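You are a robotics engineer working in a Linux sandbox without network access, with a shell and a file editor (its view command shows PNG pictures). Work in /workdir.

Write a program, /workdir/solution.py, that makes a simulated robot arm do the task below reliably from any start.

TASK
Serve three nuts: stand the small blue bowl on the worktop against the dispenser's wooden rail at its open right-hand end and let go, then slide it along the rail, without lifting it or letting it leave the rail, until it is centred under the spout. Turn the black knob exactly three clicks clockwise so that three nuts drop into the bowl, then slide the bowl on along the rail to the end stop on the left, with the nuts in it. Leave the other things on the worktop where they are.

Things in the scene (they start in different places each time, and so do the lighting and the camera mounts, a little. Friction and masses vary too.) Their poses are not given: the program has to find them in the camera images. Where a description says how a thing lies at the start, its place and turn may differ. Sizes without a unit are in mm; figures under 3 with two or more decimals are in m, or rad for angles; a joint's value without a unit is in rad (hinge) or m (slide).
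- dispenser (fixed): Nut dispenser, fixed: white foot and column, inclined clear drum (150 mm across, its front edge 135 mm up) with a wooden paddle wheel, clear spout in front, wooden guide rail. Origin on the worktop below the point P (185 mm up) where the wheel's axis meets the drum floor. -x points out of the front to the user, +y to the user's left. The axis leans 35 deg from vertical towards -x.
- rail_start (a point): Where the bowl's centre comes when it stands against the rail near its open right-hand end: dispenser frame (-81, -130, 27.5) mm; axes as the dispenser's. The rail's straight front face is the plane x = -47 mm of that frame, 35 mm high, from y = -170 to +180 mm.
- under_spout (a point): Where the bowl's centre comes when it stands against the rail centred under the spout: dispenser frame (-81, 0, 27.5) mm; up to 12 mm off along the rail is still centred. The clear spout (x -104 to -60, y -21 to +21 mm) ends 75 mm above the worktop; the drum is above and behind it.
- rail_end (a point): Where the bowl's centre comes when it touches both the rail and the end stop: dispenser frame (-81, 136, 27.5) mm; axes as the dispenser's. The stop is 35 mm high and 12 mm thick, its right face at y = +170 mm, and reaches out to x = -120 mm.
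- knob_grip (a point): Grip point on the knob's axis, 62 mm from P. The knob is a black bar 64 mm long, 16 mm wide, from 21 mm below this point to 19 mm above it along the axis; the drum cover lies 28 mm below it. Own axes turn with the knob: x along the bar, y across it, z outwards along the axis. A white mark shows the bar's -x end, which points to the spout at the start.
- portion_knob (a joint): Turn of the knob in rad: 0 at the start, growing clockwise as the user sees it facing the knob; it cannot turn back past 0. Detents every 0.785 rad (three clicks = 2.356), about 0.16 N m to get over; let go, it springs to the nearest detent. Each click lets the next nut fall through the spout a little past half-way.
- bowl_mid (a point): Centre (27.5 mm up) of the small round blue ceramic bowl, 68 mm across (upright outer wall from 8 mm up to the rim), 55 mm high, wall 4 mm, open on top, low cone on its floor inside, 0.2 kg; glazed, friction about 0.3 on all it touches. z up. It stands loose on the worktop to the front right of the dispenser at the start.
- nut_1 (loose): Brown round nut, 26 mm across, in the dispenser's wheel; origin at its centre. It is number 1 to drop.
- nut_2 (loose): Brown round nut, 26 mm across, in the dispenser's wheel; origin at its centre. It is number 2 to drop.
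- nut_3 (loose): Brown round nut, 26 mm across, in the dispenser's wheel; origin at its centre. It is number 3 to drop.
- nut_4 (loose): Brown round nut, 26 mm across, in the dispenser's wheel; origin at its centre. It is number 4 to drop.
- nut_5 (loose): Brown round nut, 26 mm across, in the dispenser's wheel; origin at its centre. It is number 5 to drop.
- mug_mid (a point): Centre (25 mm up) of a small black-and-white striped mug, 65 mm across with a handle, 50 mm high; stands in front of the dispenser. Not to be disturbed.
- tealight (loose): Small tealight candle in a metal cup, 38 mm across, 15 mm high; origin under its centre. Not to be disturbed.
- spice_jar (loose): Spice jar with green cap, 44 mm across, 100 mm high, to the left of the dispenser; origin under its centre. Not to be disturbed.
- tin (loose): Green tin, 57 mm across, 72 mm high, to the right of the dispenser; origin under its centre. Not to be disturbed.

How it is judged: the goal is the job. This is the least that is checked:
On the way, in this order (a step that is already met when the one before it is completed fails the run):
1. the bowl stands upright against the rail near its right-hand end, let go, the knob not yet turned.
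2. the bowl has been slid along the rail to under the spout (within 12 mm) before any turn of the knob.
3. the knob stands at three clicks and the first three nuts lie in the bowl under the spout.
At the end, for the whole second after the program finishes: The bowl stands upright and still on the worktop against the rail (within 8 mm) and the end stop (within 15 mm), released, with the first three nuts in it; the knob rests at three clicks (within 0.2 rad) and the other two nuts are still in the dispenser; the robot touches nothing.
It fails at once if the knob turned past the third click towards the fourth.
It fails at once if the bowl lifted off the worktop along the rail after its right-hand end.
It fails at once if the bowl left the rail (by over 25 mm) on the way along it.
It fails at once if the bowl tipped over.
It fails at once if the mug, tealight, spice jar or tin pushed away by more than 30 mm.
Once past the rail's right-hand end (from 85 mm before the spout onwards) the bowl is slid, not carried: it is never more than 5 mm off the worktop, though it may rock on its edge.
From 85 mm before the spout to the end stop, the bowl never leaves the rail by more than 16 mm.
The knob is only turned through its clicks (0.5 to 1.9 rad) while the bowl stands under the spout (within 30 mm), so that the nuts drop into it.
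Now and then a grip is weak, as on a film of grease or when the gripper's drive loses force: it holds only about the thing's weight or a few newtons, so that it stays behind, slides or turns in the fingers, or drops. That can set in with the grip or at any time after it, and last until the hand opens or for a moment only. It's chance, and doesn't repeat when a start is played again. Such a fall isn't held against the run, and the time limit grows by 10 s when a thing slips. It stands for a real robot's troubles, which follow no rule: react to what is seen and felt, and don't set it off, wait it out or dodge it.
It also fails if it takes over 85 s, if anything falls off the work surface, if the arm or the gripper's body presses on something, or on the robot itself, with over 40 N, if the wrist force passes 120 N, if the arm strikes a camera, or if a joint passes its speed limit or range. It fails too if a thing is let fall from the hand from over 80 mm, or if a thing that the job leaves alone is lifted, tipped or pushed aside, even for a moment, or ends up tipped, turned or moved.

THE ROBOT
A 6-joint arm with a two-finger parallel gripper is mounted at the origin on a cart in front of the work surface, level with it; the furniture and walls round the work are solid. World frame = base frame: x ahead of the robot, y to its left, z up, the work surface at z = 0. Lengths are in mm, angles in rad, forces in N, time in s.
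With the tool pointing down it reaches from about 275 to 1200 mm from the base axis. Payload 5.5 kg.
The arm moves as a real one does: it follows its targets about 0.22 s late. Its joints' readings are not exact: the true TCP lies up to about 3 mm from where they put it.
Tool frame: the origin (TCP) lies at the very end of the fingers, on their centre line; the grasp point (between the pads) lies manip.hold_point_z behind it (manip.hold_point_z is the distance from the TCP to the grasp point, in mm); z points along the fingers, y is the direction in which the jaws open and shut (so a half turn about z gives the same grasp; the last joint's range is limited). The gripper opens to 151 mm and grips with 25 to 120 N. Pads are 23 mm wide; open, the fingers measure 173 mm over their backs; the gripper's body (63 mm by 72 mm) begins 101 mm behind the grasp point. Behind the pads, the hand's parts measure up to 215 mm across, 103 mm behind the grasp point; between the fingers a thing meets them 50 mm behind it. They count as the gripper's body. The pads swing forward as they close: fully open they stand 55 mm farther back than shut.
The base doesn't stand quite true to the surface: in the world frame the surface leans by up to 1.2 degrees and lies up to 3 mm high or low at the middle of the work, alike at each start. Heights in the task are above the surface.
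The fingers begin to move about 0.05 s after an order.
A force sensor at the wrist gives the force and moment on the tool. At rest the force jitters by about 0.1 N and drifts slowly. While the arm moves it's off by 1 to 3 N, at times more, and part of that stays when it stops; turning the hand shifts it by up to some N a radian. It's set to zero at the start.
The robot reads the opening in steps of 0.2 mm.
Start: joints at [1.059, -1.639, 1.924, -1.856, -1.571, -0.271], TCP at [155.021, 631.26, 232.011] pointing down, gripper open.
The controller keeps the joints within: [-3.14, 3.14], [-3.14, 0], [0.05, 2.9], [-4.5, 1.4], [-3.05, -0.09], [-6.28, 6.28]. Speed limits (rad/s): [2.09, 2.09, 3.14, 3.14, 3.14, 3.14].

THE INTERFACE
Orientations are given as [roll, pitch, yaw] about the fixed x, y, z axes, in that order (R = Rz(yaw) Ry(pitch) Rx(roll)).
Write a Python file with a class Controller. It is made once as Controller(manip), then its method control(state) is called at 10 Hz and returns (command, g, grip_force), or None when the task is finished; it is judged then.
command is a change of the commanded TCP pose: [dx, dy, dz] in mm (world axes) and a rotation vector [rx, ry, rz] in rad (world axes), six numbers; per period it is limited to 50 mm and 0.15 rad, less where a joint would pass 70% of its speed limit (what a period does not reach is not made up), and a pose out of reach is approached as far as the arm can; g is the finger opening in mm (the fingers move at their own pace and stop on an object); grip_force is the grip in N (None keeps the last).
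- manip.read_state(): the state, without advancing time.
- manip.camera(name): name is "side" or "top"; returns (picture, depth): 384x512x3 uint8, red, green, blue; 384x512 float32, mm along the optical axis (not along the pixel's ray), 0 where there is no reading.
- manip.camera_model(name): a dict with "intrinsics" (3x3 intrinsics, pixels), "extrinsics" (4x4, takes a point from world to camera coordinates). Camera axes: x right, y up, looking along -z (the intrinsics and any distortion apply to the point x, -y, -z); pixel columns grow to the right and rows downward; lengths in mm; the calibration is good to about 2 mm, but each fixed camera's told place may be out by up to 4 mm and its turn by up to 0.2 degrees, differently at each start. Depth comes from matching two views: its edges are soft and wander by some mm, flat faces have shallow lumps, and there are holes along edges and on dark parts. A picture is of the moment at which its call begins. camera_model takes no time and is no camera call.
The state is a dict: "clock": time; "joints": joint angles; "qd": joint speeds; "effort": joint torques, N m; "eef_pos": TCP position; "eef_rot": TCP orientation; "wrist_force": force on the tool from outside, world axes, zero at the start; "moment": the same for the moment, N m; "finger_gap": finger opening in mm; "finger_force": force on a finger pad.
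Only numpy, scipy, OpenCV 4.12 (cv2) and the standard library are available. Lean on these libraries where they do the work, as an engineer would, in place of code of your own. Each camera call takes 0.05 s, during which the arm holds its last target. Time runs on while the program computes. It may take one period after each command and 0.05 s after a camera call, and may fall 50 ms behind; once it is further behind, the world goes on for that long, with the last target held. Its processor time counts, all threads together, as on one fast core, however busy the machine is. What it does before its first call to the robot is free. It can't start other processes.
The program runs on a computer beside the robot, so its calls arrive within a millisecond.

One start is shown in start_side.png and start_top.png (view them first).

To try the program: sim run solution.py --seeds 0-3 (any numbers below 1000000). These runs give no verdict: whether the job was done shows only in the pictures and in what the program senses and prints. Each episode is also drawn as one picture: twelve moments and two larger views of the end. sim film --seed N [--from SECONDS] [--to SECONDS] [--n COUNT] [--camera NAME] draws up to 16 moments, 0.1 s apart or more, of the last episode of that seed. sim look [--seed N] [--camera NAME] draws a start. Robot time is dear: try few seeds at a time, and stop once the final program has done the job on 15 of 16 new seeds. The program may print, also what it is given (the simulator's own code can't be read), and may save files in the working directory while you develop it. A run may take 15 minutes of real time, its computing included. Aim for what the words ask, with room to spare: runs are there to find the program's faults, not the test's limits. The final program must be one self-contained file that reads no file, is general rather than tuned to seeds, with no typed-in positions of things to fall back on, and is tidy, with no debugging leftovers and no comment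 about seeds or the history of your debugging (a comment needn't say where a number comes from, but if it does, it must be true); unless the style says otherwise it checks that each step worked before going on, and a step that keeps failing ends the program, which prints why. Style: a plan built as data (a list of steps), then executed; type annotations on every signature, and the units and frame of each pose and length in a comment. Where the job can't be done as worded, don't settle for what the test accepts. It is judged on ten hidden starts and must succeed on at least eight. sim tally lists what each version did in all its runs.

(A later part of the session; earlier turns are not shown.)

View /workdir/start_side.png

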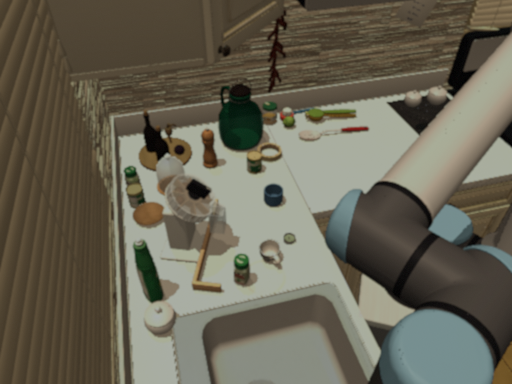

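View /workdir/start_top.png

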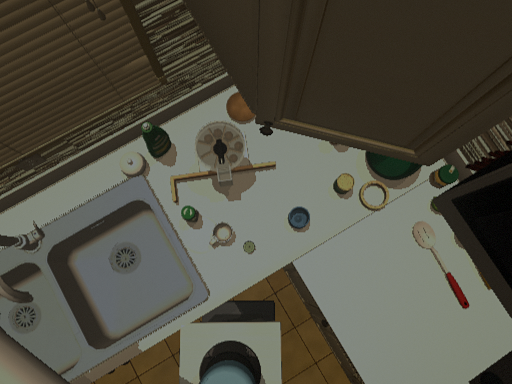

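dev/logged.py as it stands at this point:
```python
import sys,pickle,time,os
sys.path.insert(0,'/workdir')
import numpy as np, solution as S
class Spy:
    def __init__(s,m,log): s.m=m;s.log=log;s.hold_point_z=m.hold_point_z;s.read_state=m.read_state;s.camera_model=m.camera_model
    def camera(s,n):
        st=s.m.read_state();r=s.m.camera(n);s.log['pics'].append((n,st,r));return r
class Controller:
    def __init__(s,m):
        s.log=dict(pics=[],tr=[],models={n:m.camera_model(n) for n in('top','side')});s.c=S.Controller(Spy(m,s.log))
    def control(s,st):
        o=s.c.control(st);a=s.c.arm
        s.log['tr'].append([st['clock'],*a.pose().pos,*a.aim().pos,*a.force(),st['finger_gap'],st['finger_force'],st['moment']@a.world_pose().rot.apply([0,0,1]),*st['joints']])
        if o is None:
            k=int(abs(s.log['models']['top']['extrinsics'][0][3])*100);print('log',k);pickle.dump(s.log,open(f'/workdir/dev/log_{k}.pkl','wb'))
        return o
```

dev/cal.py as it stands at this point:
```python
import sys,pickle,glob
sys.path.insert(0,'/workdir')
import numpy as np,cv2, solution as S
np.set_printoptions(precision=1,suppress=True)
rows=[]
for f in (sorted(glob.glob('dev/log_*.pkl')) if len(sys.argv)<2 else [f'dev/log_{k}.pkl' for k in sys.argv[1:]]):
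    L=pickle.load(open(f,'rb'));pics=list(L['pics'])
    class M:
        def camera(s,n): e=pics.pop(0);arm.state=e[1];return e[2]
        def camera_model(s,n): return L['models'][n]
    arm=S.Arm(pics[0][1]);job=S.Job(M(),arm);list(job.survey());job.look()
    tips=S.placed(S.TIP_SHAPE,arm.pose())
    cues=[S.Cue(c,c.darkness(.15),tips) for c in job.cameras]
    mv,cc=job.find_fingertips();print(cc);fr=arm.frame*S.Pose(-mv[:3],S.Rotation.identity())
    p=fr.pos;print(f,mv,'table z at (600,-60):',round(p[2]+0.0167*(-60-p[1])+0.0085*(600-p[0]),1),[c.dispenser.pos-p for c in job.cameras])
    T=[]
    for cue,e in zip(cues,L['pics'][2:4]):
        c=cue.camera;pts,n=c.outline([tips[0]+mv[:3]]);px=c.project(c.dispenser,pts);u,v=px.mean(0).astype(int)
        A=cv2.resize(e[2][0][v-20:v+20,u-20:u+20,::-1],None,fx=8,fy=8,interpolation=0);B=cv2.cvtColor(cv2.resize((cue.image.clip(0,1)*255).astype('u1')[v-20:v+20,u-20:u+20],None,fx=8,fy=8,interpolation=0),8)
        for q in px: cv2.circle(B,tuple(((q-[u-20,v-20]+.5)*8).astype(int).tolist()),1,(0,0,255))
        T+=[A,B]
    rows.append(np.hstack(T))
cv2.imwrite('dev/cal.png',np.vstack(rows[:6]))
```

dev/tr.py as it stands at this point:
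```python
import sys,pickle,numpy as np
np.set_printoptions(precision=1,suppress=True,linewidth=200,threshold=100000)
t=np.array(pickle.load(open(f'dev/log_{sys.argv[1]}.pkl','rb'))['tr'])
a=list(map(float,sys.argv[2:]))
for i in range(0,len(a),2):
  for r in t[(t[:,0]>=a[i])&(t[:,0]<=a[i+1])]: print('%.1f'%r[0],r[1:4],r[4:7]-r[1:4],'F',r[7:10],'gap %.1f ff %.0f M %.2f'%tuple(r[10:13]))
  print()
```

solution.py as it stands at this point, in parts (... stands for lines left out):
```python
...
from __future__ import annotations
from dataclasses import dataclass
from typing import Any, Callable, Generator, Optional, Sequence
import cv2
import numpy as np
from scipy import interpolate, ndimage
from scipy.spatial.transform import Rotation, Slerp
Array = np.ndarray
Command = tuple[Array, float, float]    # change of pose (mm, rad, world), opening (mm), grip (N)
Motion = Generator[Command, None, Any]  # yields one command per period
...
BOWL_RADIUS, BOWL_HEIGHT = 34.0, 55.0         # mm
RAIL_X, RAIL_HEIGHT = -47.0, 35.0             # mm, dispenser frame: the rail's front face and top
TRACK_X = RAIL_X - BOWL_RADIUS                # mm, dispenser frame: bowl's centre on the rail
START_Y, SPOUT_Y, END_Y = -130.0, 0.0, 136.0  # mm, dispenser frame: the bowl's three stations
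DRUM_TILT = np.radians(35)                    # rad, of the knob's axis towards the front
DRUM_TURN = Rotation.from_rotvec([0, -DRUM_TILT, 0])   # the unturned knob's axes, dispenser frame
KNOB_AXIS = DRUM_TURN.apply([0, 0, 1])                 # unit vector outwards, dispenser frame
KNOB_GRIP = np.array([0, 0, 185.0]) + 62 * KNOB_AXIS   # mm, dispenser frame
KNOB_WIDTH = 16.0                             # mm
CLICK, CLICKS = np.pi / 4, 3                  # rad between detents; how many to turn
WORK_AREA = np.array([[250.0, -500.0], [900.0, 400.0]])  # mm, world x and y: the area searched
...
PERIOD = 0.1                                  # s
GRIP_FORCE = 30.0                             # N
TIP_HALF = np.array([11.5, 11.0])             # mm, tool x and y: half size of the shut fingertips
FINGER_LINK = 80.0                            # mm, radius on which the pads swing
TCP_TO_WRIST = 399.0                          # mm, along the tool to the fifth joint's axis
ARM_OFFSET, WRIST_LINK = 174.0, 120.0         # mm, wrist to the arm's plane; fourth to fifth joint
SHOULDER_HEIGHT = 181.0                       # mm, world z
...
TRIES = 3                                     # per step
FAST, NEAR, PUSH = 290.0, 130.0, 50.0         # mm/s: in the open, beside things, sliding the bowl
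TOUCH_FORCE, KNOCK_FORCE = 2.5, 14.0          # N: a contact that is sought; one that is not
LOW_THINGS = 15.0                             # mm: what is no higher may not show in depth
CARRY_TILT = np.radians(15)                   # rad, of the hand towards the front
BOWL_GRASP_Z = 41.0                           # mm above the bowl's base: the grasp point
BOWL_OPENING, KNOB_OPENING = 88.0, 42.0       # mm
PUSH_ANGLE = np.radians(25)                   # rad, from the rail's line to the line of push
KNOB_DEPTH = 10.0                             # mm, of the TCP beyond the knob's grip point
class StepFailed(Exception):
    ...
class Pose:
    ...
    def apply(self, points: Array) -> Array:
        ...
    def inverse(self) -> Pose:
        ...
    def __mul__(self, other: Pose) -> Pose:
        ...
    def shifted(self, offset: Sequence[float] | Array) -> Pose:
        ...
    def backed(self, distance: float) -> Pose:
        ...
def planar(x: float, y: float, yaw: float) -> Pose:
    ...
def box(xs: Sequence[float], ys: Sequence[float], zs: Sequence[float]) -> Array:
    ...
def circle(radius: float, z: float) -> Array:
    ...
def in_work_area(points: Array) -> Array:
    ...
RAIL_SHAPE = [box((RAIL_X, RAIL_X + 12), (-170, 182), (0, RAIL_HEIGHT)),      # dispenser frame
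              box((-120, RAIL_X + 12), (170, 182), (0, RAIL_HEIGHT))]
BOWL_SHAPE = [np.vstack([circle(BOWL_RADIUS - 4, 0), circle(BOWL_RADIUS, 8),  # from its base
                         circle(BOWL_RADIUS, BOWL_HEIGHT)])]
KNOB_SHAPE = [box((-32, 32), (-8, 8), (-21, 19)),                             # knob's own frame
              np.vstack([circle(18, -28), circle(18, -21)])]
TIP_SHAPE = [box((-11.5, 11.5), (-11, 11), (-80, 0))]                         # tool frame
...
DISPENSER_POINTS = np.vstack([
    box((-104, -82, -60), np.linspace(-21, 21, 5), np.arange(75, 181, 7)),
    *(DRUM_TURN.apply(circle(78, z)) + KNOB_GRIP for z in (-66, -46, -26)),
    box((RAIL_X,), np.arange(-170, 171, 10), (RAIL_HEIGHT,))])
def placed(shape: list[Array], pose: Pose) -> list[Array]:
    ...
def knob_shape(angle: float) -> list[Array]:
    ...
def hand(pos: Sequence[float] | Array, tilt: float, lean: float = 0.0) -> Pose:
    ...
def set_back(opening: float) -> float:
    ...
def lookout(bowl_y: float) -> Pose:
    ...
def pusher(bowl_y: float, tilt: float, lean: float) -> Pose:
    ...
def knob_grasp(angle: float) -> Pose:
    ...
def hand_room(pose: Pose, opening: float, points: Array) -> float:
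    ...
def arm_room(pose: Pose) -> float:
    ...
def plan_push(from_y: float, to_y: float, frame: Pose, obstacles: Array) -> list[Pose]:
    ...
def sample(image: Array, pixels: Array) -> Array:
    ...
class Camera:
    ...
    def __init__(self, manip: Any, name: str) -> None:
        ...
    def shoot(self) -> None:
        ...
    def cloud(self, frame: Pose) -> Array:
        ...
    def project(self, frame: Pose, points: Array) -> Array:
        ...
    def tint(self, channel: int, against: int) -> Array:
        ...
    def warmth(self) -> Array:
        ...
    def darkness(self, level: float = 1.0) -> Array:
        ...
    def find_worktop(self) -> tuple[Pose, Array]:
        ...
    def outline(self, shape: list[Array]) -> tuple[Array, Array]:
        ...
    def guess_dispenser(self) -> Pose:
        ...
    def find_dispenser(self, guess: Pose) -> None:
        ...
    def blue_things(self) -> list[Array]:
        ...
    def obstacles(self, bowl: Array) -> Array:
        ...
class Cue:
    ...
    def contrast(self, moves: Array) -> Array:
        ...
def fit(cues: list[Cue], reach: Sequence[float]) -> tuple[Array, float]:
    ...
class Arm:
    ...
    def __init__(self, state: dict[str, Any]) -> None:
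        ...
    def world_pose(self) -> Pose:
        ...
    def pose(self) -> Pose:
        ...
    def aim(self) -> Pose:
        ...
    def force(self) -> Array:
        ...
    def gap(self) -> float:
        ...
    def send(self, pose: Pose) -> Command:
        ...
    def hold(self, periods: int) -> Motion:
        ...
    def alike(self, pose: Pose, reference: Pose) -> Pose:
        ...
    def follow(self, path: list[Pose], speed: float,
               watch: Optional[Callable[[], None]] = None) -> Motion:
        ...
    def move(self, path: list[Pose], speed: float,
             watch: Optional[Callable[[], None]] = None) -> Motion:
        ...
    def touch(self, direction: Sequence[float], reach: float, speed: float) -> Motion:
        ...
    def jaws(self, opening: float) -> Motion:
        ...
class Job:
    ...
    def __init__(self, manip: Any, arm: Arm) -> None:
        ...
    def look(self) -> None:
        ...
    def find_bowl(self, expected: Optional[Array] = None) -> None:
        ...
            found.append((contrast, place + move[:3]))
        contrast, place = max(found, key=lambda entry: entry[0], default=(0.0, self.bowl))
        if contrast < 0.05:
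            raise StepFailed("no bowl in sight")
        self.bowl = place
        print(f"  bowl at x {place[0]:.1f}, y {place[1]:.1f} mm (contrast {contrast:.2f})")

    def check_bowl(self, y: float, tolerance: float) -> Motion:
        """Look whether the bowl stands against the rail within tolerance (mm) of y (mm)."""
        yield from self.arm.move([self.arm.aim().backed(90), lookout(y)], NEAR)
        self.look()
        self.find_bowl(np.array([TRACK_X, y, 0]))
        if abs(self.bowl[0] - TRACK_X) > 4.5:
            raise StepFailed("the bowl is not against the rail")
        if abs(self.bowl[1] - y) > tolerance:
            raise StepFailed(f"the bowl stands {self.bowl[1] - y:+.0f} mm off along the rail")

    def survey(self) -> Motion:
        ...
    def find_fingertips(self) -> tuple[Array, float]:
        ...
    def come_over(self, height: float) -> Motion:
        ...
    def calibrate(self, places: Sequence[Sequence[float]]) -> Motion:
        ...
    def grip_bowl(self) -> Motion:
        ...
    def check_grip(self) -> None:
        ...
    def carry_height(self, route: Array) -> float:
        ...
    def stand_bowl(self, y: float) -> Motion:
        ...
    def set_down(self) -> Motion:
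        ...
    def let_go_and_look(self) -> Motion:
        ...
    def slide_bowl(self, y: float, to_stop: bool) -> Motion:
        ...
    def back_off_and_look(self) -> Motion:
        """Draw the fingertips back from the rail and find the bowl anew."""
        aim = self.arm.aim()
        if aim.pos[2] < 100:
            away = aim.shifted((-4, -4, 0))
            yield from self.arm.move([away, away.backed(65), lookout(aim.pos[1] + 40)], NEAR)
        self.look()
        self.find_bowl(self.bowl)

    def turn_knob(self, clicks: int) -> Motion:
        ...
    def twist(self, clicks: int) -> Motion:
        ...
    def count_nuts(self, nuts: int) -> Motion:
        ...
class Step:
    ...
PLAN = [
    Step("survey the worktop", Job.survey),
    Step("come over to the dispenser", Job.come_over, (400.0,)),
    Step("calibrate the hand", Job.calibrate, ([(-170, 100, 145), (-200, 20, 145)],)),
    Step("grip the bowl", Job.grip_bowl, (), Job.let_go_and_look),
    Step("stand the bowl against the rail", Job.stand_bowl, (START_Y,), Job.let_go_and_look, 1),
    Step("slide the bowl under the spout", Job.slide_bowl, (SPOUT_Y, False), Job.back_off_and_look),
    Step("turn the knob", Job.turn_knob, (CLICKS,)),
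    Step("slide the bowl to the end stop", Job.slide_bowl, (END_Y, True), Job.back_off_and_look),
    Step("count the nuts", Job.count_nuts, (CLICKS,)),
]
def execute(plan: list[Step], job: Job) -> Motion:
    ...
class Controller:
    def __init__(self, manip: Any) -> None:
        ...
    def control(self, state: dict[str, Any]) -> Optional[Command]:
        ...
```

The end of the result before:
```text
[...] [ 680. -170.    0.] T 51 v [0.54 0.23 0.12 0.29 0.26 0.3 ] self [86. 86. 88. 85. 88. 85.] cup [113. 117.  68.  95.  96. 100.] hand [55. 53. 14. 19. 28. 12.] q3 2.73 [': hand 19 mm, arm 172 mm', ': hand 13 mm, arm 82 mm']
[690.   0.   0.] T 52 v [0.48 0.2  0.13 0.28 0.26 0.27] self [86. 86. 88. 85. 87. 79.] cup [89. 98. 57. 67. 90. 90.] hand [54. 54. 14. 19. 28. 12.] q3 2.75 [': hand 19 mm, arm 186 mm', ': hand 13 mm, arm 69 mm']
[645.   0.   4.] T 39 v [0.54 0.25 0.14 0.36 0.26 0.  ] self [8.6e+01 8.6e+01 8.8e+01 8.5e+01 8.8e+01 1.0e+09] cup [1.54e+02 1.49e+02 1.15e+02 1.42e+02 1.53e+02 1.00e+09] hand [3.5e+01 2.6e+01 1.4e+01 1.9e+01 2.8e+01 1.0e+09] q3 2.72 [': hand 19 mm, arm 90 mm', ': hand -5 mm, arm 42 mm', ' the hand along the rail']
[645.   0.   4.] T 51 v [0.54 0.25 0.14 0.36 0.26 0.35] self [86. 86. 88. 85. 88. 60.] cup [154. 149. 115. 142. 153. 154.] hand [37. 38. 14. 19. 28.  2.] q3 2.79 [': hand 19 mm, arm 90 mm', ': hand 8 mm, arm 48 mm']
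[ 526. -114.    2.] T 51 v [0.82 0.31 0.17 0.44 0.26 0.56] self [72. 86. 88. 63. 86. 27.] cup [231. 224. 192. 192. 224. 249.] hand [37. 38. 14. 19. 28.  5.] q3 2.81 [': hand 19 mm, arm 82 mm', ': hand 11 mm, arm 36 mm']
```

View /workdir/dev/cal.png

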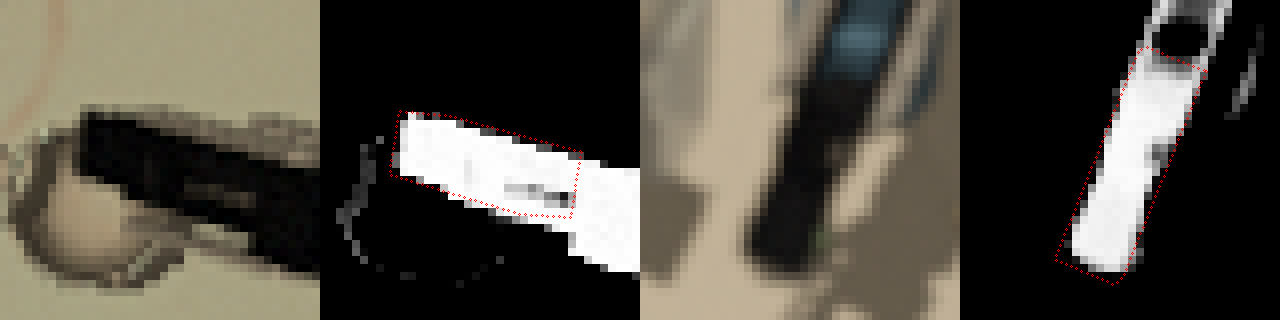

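```bash
cd /workdir; python3 - <<'E'
s=open('solution.py').read()
def rep(a,b):
    global s
    assert s.count(a)==1,(s.count(a),a)
    s=s.replace(a,b)
rep('''    def check_bowl(self, y: float, tolerance: float) -> Motion:
        """Look whether the bowl stands against the rail within tolerance (mm) of y (mm)."""
        yield from self.arm.move([self.arm.aim().backed(90), lookout(y)], NEAR)
''','''    def withdraw(self, bowl_y: float) -> Motion:
        """Draw the hand up from beside the bowl at bowl_y (mm), and out of the cameras' way."""
        out, end = self.arm.aim().backed(45), lookout(bowl_y)
        raised = Pose(np.array([*out.pos[:2], end.pos[2]]), end.rot)
        yield from self.arm.move([out, raised, end], NEAR)

    def check_bowl(self, y: float, tolerance: float) -> Motion:
        """Look whether the bowl stands against the rail within tolerance (mm) of y (mm)."""
        yield from self.withdraw(y)
''')
rep('''            away = aim.shifted((-4, -4, 0))
            yield from self.arm.move([away, away.backed(65), lookout(aim.pos[1] + 40)], NEAR)
''','''            yield from self.arm.move([aim.shifted((-3, -7, 0))], PUSH)
            yield from self.withdraw(aim.pos[1] + 40)
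''')
open('solution.py','w').write(s)
E
OMP_NUM_THREADS=1 OPENBLAS_NUM_THREADS=1 python3 dev/mock.py | cut -c1-170 | sed -n '13p;21,29p'; sim run dev/logged.py --seeds 0-3
```

```text
[ 526. -114.    2.] T 50 v [0.82 0.31 0.18 0.38 0.26 0.48] self [72. 86. 88. 79. 86. 28.] cup [231. 224. 188. 192. 224. 241.] hand [54. 43.  8. 19. 28. 11.] q3 2.81 [': h
[ 510. -130.    0.] T 51 v [0.88 0.27 0.2  0.39 0.26 0.5 ] self [59. 75. 88. 75. 86.  9.] cup [228. 223. 191. 192. 236. 251.] hand [54. 11.  8. 19. 28. 11.] q3 2.81 [': h
[545. -60.   0.] T 50 v [0.74 0.25 0.21 0.42 0.26 0.47] self [86. 86. 88. 82. 87. 29.] cup [250. 218. 182. 230. 214. 235.] hand [54. 17.  8. 17. 28.  8.] q3 2.83 [': hand
[ 520. -170.    0.] T 51 v [0.85 0.26 0.2  0.23 0.26 0.4 ] self [88. 88. 88. 86. 86. 64.] cup [136. 127.  81.  81. 185. 145.] hand [54. 11.  8. 19. 28. 12.] q3 2.77 [': h
[ 680. -170.    0.] T 51 v [0.55 0.26 0.1  0.2  0.26 0.22] self [87. 87. 88. 85. 86. 85.] cup [67. 69. 18. 44. 73. 73.] hand [54. 53.  8. 19. 28. 12.] q3 2.70 [': hand 19
[ 680. -170.    0.] T 51 v [0.54 0.23 0.12 0.24 0.26 0.32] self [86. 86. 88. 85. 88. 85.] cup [113. 117.  43.  95.  96.  93.] hand [55. 53.  8. 19. 28. 12.] q3 2.73 [': h
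[645.   0.   4.] T 39 v [0.54 0.25 0.15 0.3  0.26 0.  ] self [8.6e+01 8.6e+01 8.8e+01 8.5e+01 8.8e+01 1.0e+09] cup [1.54e+02 1.49e+02 9.30e+01 1.41e+02 1.53e+02 1.00e+09]
[690.   0.   0.] T 52 v [0.48 0.2  0.13 0.24 0.26 0.3 ] self [86. 86. 88. 85. 87. 79.] cup [89. 98. 34. 67. 90. 90.] hand [54. 54.  8. 19. 28. 12.] q3 2.75 [': hand 19 mm
[645.   0.   4.] T 51 v [0.54 0.25 0.15 0.3  0.26 0.32] self [86. 86. 88. 85. 88. 60.] cup [154. 149.  93. 141. 153. 154.] hand [37. 38.  8. 19. 28.  2.] q3 2.79 [': hand
[ 526. -114.    2.] T 50 v [0.82 0.31 0.18 0.38 0.26 0.47] self [72. 86. 88. 79. 86. 27.] cup [231. 224. 188. 192. 224. 240.] hand [37. 38.  8. 19. 28.  5.] q3 2.81 [': h
seed 0: ran (53.88 s, 0.43 s of it while the program computed)
  peaks (forces smoothed over 0.04 s; joint_speed as a share of its limit): {'wrist_N': 24.45, 'joint_speed': 0.7}
  printed:
    0.0 s: survey the worktop
      dispenser at [ 526. -114.    2.] mm in the world frame
      bowl at x -134.0, y -137.5 mm (contrast 0.45)
    0.1 s: come over to the dispenser
    3.4 s: calibrate the hand
      fingertips seen [-2.1  4.4 -2.1] mm off (contrast 0.58)
    6.8 s: grip the bowl
    10.2 s: stand the bowl against the rail
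      rail felt
      bowl at x -80.8, y -131.4 mm (contrast 0.42)
    18.0 s: slide the bowl under the spout
      room along the push: hand 19 mm, arm 85 mm
      bowl at x -81.8, y -1.8 mm (contrast 0.34)
    27.7 s: turn the knob
      knob at click 3 (contrasts [0.06 0.06 0.07 0.26])
    40.4 s: slide the bowl to the end stop
      room along the push: hand 11 mm, arm 34 mm
      end stop felt
      bowl at x -81.5, y 136.3 mm (contrast 0.38)
    52.3 s: count the nuts
      nuts cover 75% of the ring
    52.5 s: done
    log 7111
seed 1: ran (53.25 s, 0.4 s of it while the program computed)
  peaks (forces smoothed over 0.04 s; joint_speed as a share of its limit): {'wrist_N': 15.77, 'joint_speed': 0.6}
  printed:
    0.0 s: survey the worktop
      dispenser at [ 617. -170.   -2.] mm in the world frame
      bowl at x -278.2, y -86.3 mm (contrast 0.44)
    0.1 s: come over to the dispenser
    3.0 s: calibrate the hand
      fingertips seen [-3.2 -0.1 -1.1] mm off (contrast 0.68)
    5.3 s: grip the bowl
    8.7 s: stand the bowl against the rail
      rail felt
      bowl at x -81.2, y -130.2 mm (contrast 0.37)
    17.7 s: slide the bowl under the spout
      room along the push: hand 19 mm, arm 209 mm
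      bowl at x -82.8, y 0.0 mm (contrast 0.30)
    27.3 s: turn the knob
      knob at click 3 (contrasts [0.04 0.04 0.06 0.23])
    40.0 s: slide the bowl to the end stop
      room along the push: hand 12 mm, arm 68 mm
      end stop felt
      bowl at x -81.5, y 135.7 mm (contrast 0.36)
    51.7 s: count the nuts
      nuts cover 80% of the ring
    51.9 s: done
    log 7893
seed 2: ran (54.28 s, 0.43 s of it while the program computed)
  peaks (forces smoothed over 0.04 s; joint_speed as a share of its limit): {'wrist_N': 19.17, 'joint_speed': 0.51}
  printed:
    0.0 s: survey the worktop
      dispenser at [667. -82.   1.] mm in the world frame
      bowl at x -192.4, y -268.3 mm (contrast 0.43)
    0.1 s: come over to the dispenser
    3.4 s: calibrate the hand
      fingertips seen [ 1.   4.3 -1. ] mm off (contrast 0.54)
    5.6 s: grip the bowl
    9.2 s: stand the bowl against the rail
      rail felt
      bowl at x -79.8, y -130.5 mm (contrast 0.39)
    18.5 s: slide the bowl under the spout
      room along the push: hand 19 mm, arm 117 mm
      bowl at x -82.2, y -0.5 mm (contrast 0.31)
    28.2 s: turn the knob
      knob at click 3 (contrasts [0.09 0.08 0.06 0.33])
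    40.9 s: slide the bowl to the end stop
      room along the push: hand 13 mm, arm 51 mm
      end stop felt
      bowl at x -81.3, y 135.7 mm (contrast 0.30)
    52.7 s: count the nuts
      nuts cover 80% of the ring
    52.9 s: done
    log 6481
seed 3: ran (52.19 s, 0.44 s of it while the program computed)
  peaks (forces smoothed over 0.04 s; joint_speed as a share of its limit): {'wrist_N': 15.18, 'joint_speed': 0.52}
  printed:
    0.0 s: survey the worktop
      dispenser at [645.   0.   4.] mm in the world frame
      bowl at x -136.6, y -199.4 mm (contrast 0.41)
    0.1 s: come over to the dispenser
    3.2 s: calibrate the hand
      fingertips seen [-2.1 -4.4  0.4] mm off (contrast 0.59)
    5.3 s: grip the bowl
    8.7 s: stand the bowl against the rail
      rail felt
      bowl at x -80.7, y -130.7 mm (contrast 0.40)
    16.6 s: slide the bowl under the spout
      room along the push: hand 19 mm, arm 88 mm
      bowl at x -81.3, y -0.6 mm (contrast 0.30)
    26.3 s: turn the knob
      knob at click 3 (contrasts [0.07 0.08 0.06 0.28])
    39.0 s: slide the bowl to the end stop
      room along the push: hand 8 mm, arm 43 mm
      end stop felt
      bowl at x -81.7, y 136.5 mm (contrast 0.34)
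    50.6 s: count the nuts
      nuts cover 78% of the ring
    50.8 s: done
    log 7221
seed 0 drawn, picture: /workdir/pics/film_27_0.png
seed 1 drawn, picture: /workdir/pics/film_27_1.png
seed 2 drawn, picture: /workdir/pics/film_27_2.png
seed 3 drawn, picture: /workdir/pics/film_27_3.png
4 run
```

View /workdir/pics/film_27_1.png

```bash
cd /workdir; python3 dev/cal.py | grep log_; cat > dev/st.py <<'E'
import sys,pickle,glob,numpy as np
sys.path.insert(0,'/workdir');import solution as S
np.set_printoptions(precision=1,suppress=True,linewidth=200)
for f in sorted(glob.glob('dev/log_*.pkl')):
    t=np.array(pickle.load(open(f,'rb'))['tr']);F=np.linalg.norm(t[:,7:10],axis=1)
    k=np.where((abs(t[:,10]-15.5)<2)&(t[:,11]>20)&(t[:,3]>200))[0]
    g=S.knob_grasp(0).pos;bar=S.DRUM_TURN.apply([1,0,0]);e=t[k[-1]+3,4:7]-g;s=t[k[3],1:4]-g
    hb=(abs(t[:,10]-68)<2)&(t[:,11]>20);push=(t[:,10]<1)&(t[:,3]<36)&(t[:,0]>10)
    stop=t[push][np.argmax(t[push,2])]
    print(f,'knob y0 %.1f end along-bar %.1f y %.1f ax %.1f maxF %.0f gap %.1f-%.1f'%(s[1],e@bar,e[1],e@S.KNOB_AXIS,F[k].max(),t[k,10].min(),t[k,10].max()),'| hold F %.0f'%F[hb].max(),'rail x %.1f'%t[hb][-1,1],'| push F med %.1f max %.1f'%(np.median(F[push]),F[push&(t[:,2]<88)].max()),'stop',stop[1:4],'%.0f'%F[push].max())
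E
python3 dev/st.py; python3 dev/tr.py 7111 31 37.5 | awk 'NR%2'; python3 dev/tr.py 7111 44 50| awk 'NR%2'
```

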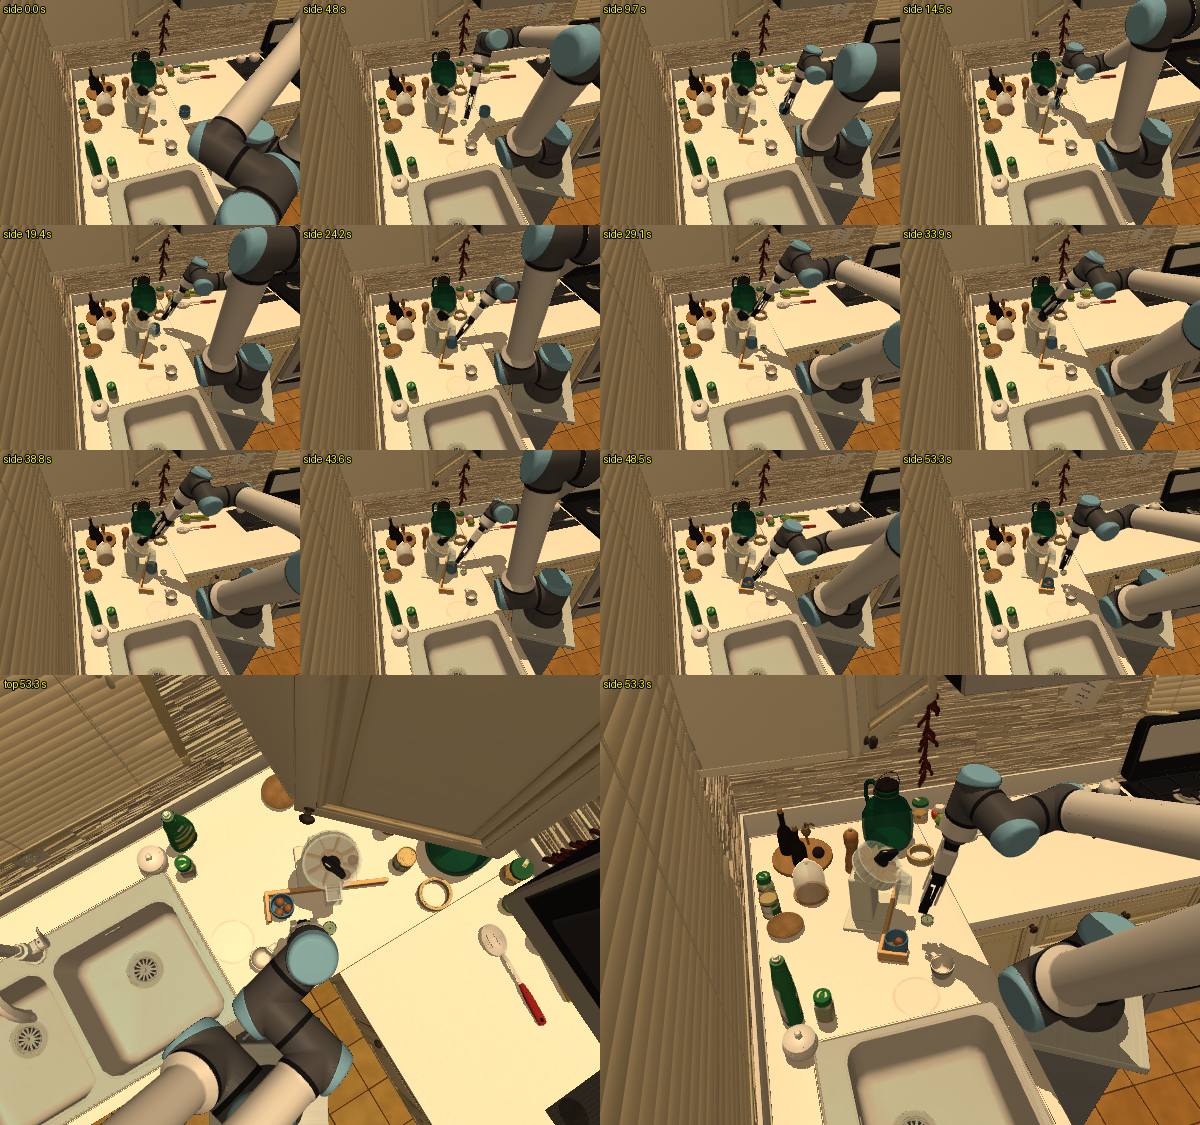

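```text
dev/log_6481.pkl [ 0.9  4.4 -1.1] table z at (600,-60): 2.2 [array([ 0.9,  1. , -0.1]), array([ 2.1,  7.6, -2. ])]
dev/log_7111.pkl [-2.1  4.5 -2. ] table z at (600,-60): 5.2 [array([1. , 0.9, 0.5]), array([-3.7,  8.7, -4.4])]
dev/log_7221.pkl [-2.2 -4.1  0.6] table z at (600,-60): 1.6 [array([-3.3, -3.4,  1.7]), array([-1.2, -4.7, -0.5])]
dev/log_7893.pkl [-3.3  0.2 -1.1] table z at (600,-60): 0.8 [array([-4.7,  3.6, -1.6]), array([-2. , -3.9, -0.7])]
dev/log_6481.pkl knob y0 0.3 end along-bar -1.5 y -0.7 ax 0.6 maxF 17 gap 14.8-15.0 | hold F 21 rail x -73.8 | push F med 1.5 max 2.9 stop [-105.6   95.9   26.2] 8
dev/log_7111.pkl knob y0 0.7 end along-bar -1.9 y -0.3 ax 0.6 maxF 24 gap 14.8-15.0 | hold F 16 rail x -74.7 | push F med 1.7 max 3.2 stop [-105.6  101.2   30.6] 9
dev/log_7221.pkl knob y0 -0.4 end along-bar -1.2 y -1.3 ax 0.6 maxF 15 gap 14.8-15.0 | hold F 15 rail x -75.0 | push F med 1.0 max 1.9 stop [-106.4   96.1   24.3] 6
dev/log_7893.pkl knob y0 -1.4 end along-bar 0.4 y -1.3 ax 0.5 maxF 13 gap 15.0-15.0 | hold F 15 rail x -75.9 | push F med 1.1 max 2.3 stop [-105.8   95.4   26.1] 6
31.0 [-30.7   0.  228.6] [ 0.9 -0.  -1.1] F [ 0.5 -0.5  0.3] gap 42.0 ff 0 M -0.01
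31.2 [-30.    0.  227.8] [ 0.1 -0.  -0.2] F [ 0.7 -0.5  0.4] gap 35.7 ff 0 M -0.01
31.4 [-29.9   0.  227.6] [ 0. -0. -0.] F [ 0.7 -0.6  0.4] gap 21.1 ff 0 M -0.00
31.6 [-29.8   0.6 227.6] [-0.2 -0.4 -0. ] F [-17.   12.8  12.1] gap 15.6 ff 14 M -0.02
31.8 [-29.9   0.6 227.8] [-0.3 -0.1 -0.1] F [-13.2  10.7   9.6] gap 15.0 ff 29 M 0.05
32.0 [-30.    0.7 227.8] [-0.3 -0.1 -0.1] F [-2.4  5.8  3.9] gap 14.8 ff 29 M 0.02
32.2 [-30.    0.8 227.8] [-0.2 -0.1 -0.1] F [ 5.4  1.9 -0.3] gap 14.8 ff 30 M -0.02
32.4 [-30.1   0.8 227.8] [-0.  -0.1 -0.1] F [ 7.1 -0.4 -1.5] gap 14.8 ff 30 M -0.09
32.6 [-30.    0.7 227.8] [ 0.1 -0.  -0. ] F [ 5.1 -2.  -1. ] gap 14.8 ff 30 M -0.19
32.8 [-30.    0.6 227.8] [ 0.1  0.1 -0. ] F [ 2.1 -3.4 -0. ] gap 14.8 ff 30 M -0.22
33.0 [-30.    0.4 227.8] [ 0.1  0.1 -0. ] F [-0.9 -4.6 -0. ] gap 14.8 ff 31 M -0.03
33.2 [-30.1   0.3 227.7] [0.1 0.2 0. ] F [-1.8 -5.1  0.5] gap 14.8 ff 31 M 0.09
33.4 [-30.1   0.2 227.7] [0.1 0.2 0.1] F [-3.  -6.2  0.3] gap 14.8 ff 31 M 0.07
33.6 [-30.2   0.1 227.6] [0.1 0.2 0.1] F [-2.5 -5.2 -0.1] gap 14.8 ff 31 M 0.01
33.8 [-30.2   0.  227.6] [0.1 0.1 0.1] F [-1.5 -4.6  0.2] gap 14.8 ff 31 M -0.03
34.0 [-30.3  -0.  227.6] [0.  0.1 0.1] F [-1.9 -4.2  0.5] gap 14.8 ff 31 M -0.08
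34.2 [-30.3  -0.1 227.6] [0.1 0.1 0.1] F [-2.8 -4.2 -0.4] gap 14.8 ff 31 M -0.18
34.4 [-30.4  -0.2 227.5] [0.1 0.1 0.1] F [-4.6 -4.4  0.3] gap 14.8 ff 31 M -0.19
34.6 [-30.6  -0.3 227.4] [0.1 0.1 0.2] F [-6.4 -4.2  0.7] gap 14.8 ff 31 M -0.05
34.8 [-30.7  -0.4 227.3] [0.1 0.1 0.2] F [-7.1 -3.2  1. ] gap 14.8 ff 31 M 0.09
35.0 [-30.8  -0.4 227.2] [0.1 0.1 0.3] F [-5.3 -3.6 -1.2] gap 14.8 ff 31 M 0.06
35.2 [-30.9  -0.4 227.2] [0.1 0.  0.3] F [-3.5 -3.5 -1.1] gap 14.8 ff 31 M 0.02
35.4 [-31.   -0.4 227.1] [ 0.1 -0.   0.3] F [-1.3 -3.3 -2. ] gap 14.8 ff 31 M -0.01
35.6 [-31.   -0.4 227.1] [ 0.1 -0.   0.3] F [-1.2 -2.4 -1.7] gap 14.8 ff 31 M -0.08
35.8 [-31.1  -0.5 227. ] [ 0.1 -0.   0.3] F [-3.2 -1.1 -1.3] gap 14.8 ff 31 M -0.19
36.0 [-31.2  -0.5 227. ] [ 0.1 -0.1  0.3] F [-6.1 -0.6  0.3] gap 14.8 ff 31 M -0.20
36.2 [-31.4  -0.4 226.8] [ 0.  -0.1  0.4] F [-8.8  0.3  0.7] gap 14.8 ff 32 M -0.03
36.4 [-31.5  -0.3 226.7] [ 0.  -0.1  0.4] F [-8.9  2.   0.5] gap 14.8 ff 32 M 0.10
36.6 [-31.6  -0.2 226.7] [ 0.  -0.1  0.4] F [-4.7  1.6 -1.1] gap 14.8 ff 31 M 0.07
36.8 [-31.7  -0.2 226.6] [ 0.1 -0.2  0.4] F [-1.5  0.6 -2.2] gap 14.8 ff 31 M 0.03
37.0 [-31.8  -0.1 226.6] [ 0.1 -0.2  0.4] F [ 1.2  0.1 -3.4] gap 14.8 ff 30 M -0.00
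37.2 [-31.8  -0.2 226.6] [ 0.1 -0.1  0.4] F [-0.3 -1.5 -0.1] gap 21.1 ff 0 M -0.01
37.4 [-31.7  -0.3 227. ] [-0. -0.  0.] F [-0.4 -1.1 -0.1] gap 42.0 ff 0 M -0.03
44.0 [-105.6  -51.4   32.1] [ 0.4  1.9 -0.4] F [-0.5 -0.7 -0.1] gap -0.0 ff 0 M -0.02
44.2 [-105.2  -50.6   31.8] [0.3 9.3 0.2] F [-0.2 -0.7 -0.1] gap -0.0 ff 0 M -0.02
44.4 [-105.2  -45.5   32. ] [ 0.3 14.1  0. ] F [-1.   0.  -0.5] gap -0.0 ff 0 M -0.02
44.6 [-105.   -36.7   32.2] [ 0.2 15.3 -0.4] F [-1.  -3.  -0.6] gap -0.0 ff 1 M -0.01
44.8 [-104.9  -27.2   32.3] [ 0.1 15.6 -0.6] F [-1.8 -1.4  0.1] gap -0.0 ff 1 M -0.02
45.0 [-104.8  -17.3   32.1] [ 0.  15.6 -0.2] F [-1.3 -1.3  1.2] gap -0.0 ff 1 M -0.01
45.2 [-104.8   -7.4   31.9] [-0.  15.7  0.2] F [-1.8 -1.9  0.6] gap -0.0 ff 1 M -0.02
45.4 [-104.8    2.5   31.9] [ 0.  15.7  0.3] F [-1.7 -1.9 -1. ] gap -0.0 ff 1 M -0.02
45.6 [-104.8   12.4   32.1] [ 0.  15.7  0.1] F [-1.5 -1.2 -1. ] gap -0.0 ff 1 M -0.02
45.8 [-104.8   22.3   32.2] [ 0.  15.7  0. ] F [-1.1 -1.5 -0.9] gap -0.0 ff 1 M -0.02
46.0 [-104.8   32.2   32.2] [ 0.  15.6 -0. ] F [-1.2 -1.5 -1.1] gap -0.0 ff 1 M -0.01
46.2 [-104.8   42.2   32.3] [ 0.  15.6 -0.1] F [-1.5 -1.3 -0.6] gap -0.0 ff 1 M -0.02
46.4 [-104.8   52.1   32.2] [-0.1 15.6 -0.1] F [-1.3 -0.7 -1.5] gap -0.0 ff 1 M -0.01
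46.6 [-104.8   61.9   32.1] [-0.2 14.6 -0.4] F [-1.3 -1.2 -0.8] gap -0.0 ff 1 M -0.00
46.8 [-105.1   71.3   31.8] [-0.3 12.8 -0.6] F [-1.9 -1.7  0.4] gap -0.0 ff 1 M -0.02
47.0 [-105.5   79.5   31.3] [-0.  10.9 -0.7] F [-1.6 -1.8  0.3] gap -0.0 ff 1 M -0.01
47.2 [-105.9   86.4   30.7] [ 0.2  7.  -0.4] F [-1.2 -1.3  0.3] gap -0.0 ff 1 M -0.00
47.4 [-105.8   91.3   30.4] [ 0.2  2.1 -0.1] F [-1.1 -1.4  0.7] gap -0.0 ff 1 M -0.01
47.6 [-105.7   93.    30.4] [ 0.   1.  -0.1] F [-1.7 -1.8  0.5] gap -0.0 ff 1 M 0.00
47.8 [-105.6   93.5   30.4] [-0.   1.5 -0.1] F [-1.6 -1.8  0.5] gap -0.0 ff 1 M -0.00
48.0 [-105.6   94.3   30.4] [-0.   1.7 -0.1] F [-1.3 -1.7  0.7] gap -0.0 ff 1 M -0.01
48.2 [-105.6   95.3   30.4] [-0.   1.7 -0.1] F [-1.7 -1.9  0.5] gap -0.0 ff 1 M -0.01
48.4 [-105.6   96.3   30.4] [-0.   1.7 -0.1] F [-1.4 -1.8  0.5] gap -0.0 ff 1 M -0.01
48.6 [-105.6   97.3   30.4] [-0.   1.7 -0.1] F [-1.4 -2.   0.6] gap -0.0 ff 1 M -0.01
48.8 [-105.6   98.2   30.4] [-0.   1.7 -0.1] F [-1.6 -1.7  0.7] gap -0.0 ff 1 M -0.01
49.0 [-105.6   99.3   30.4] [-0.   1.7 -0.1] F [-1.3 -1.8  0.8] gap -0.0 ff 1 M 0.00
49.2 [-105.6  100.3   30.4] [-0.   1.7 -0.1] F [-1.7 -1.5  0.7] gap -0.0 ff 1 M -0.00
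49.4 [-105.6  100.9   30.5] [-0.1  0.  -0.2] F [-3.  -6.3  1. ] gap -0.0 ff 3 M 0.04
49.6 [-105.6  101.    30.6] [-0.1 -0.1 -0.2] F [-3.3 -6.8  0.6] gap -0.0 ff 3 M 0.03
49.8 [-105.6  100.6   30.5] [-1.  -3.3 -0.1] F [-2.5 -4.1  0.8] gap -0.0 ff 2 M 0.02
```

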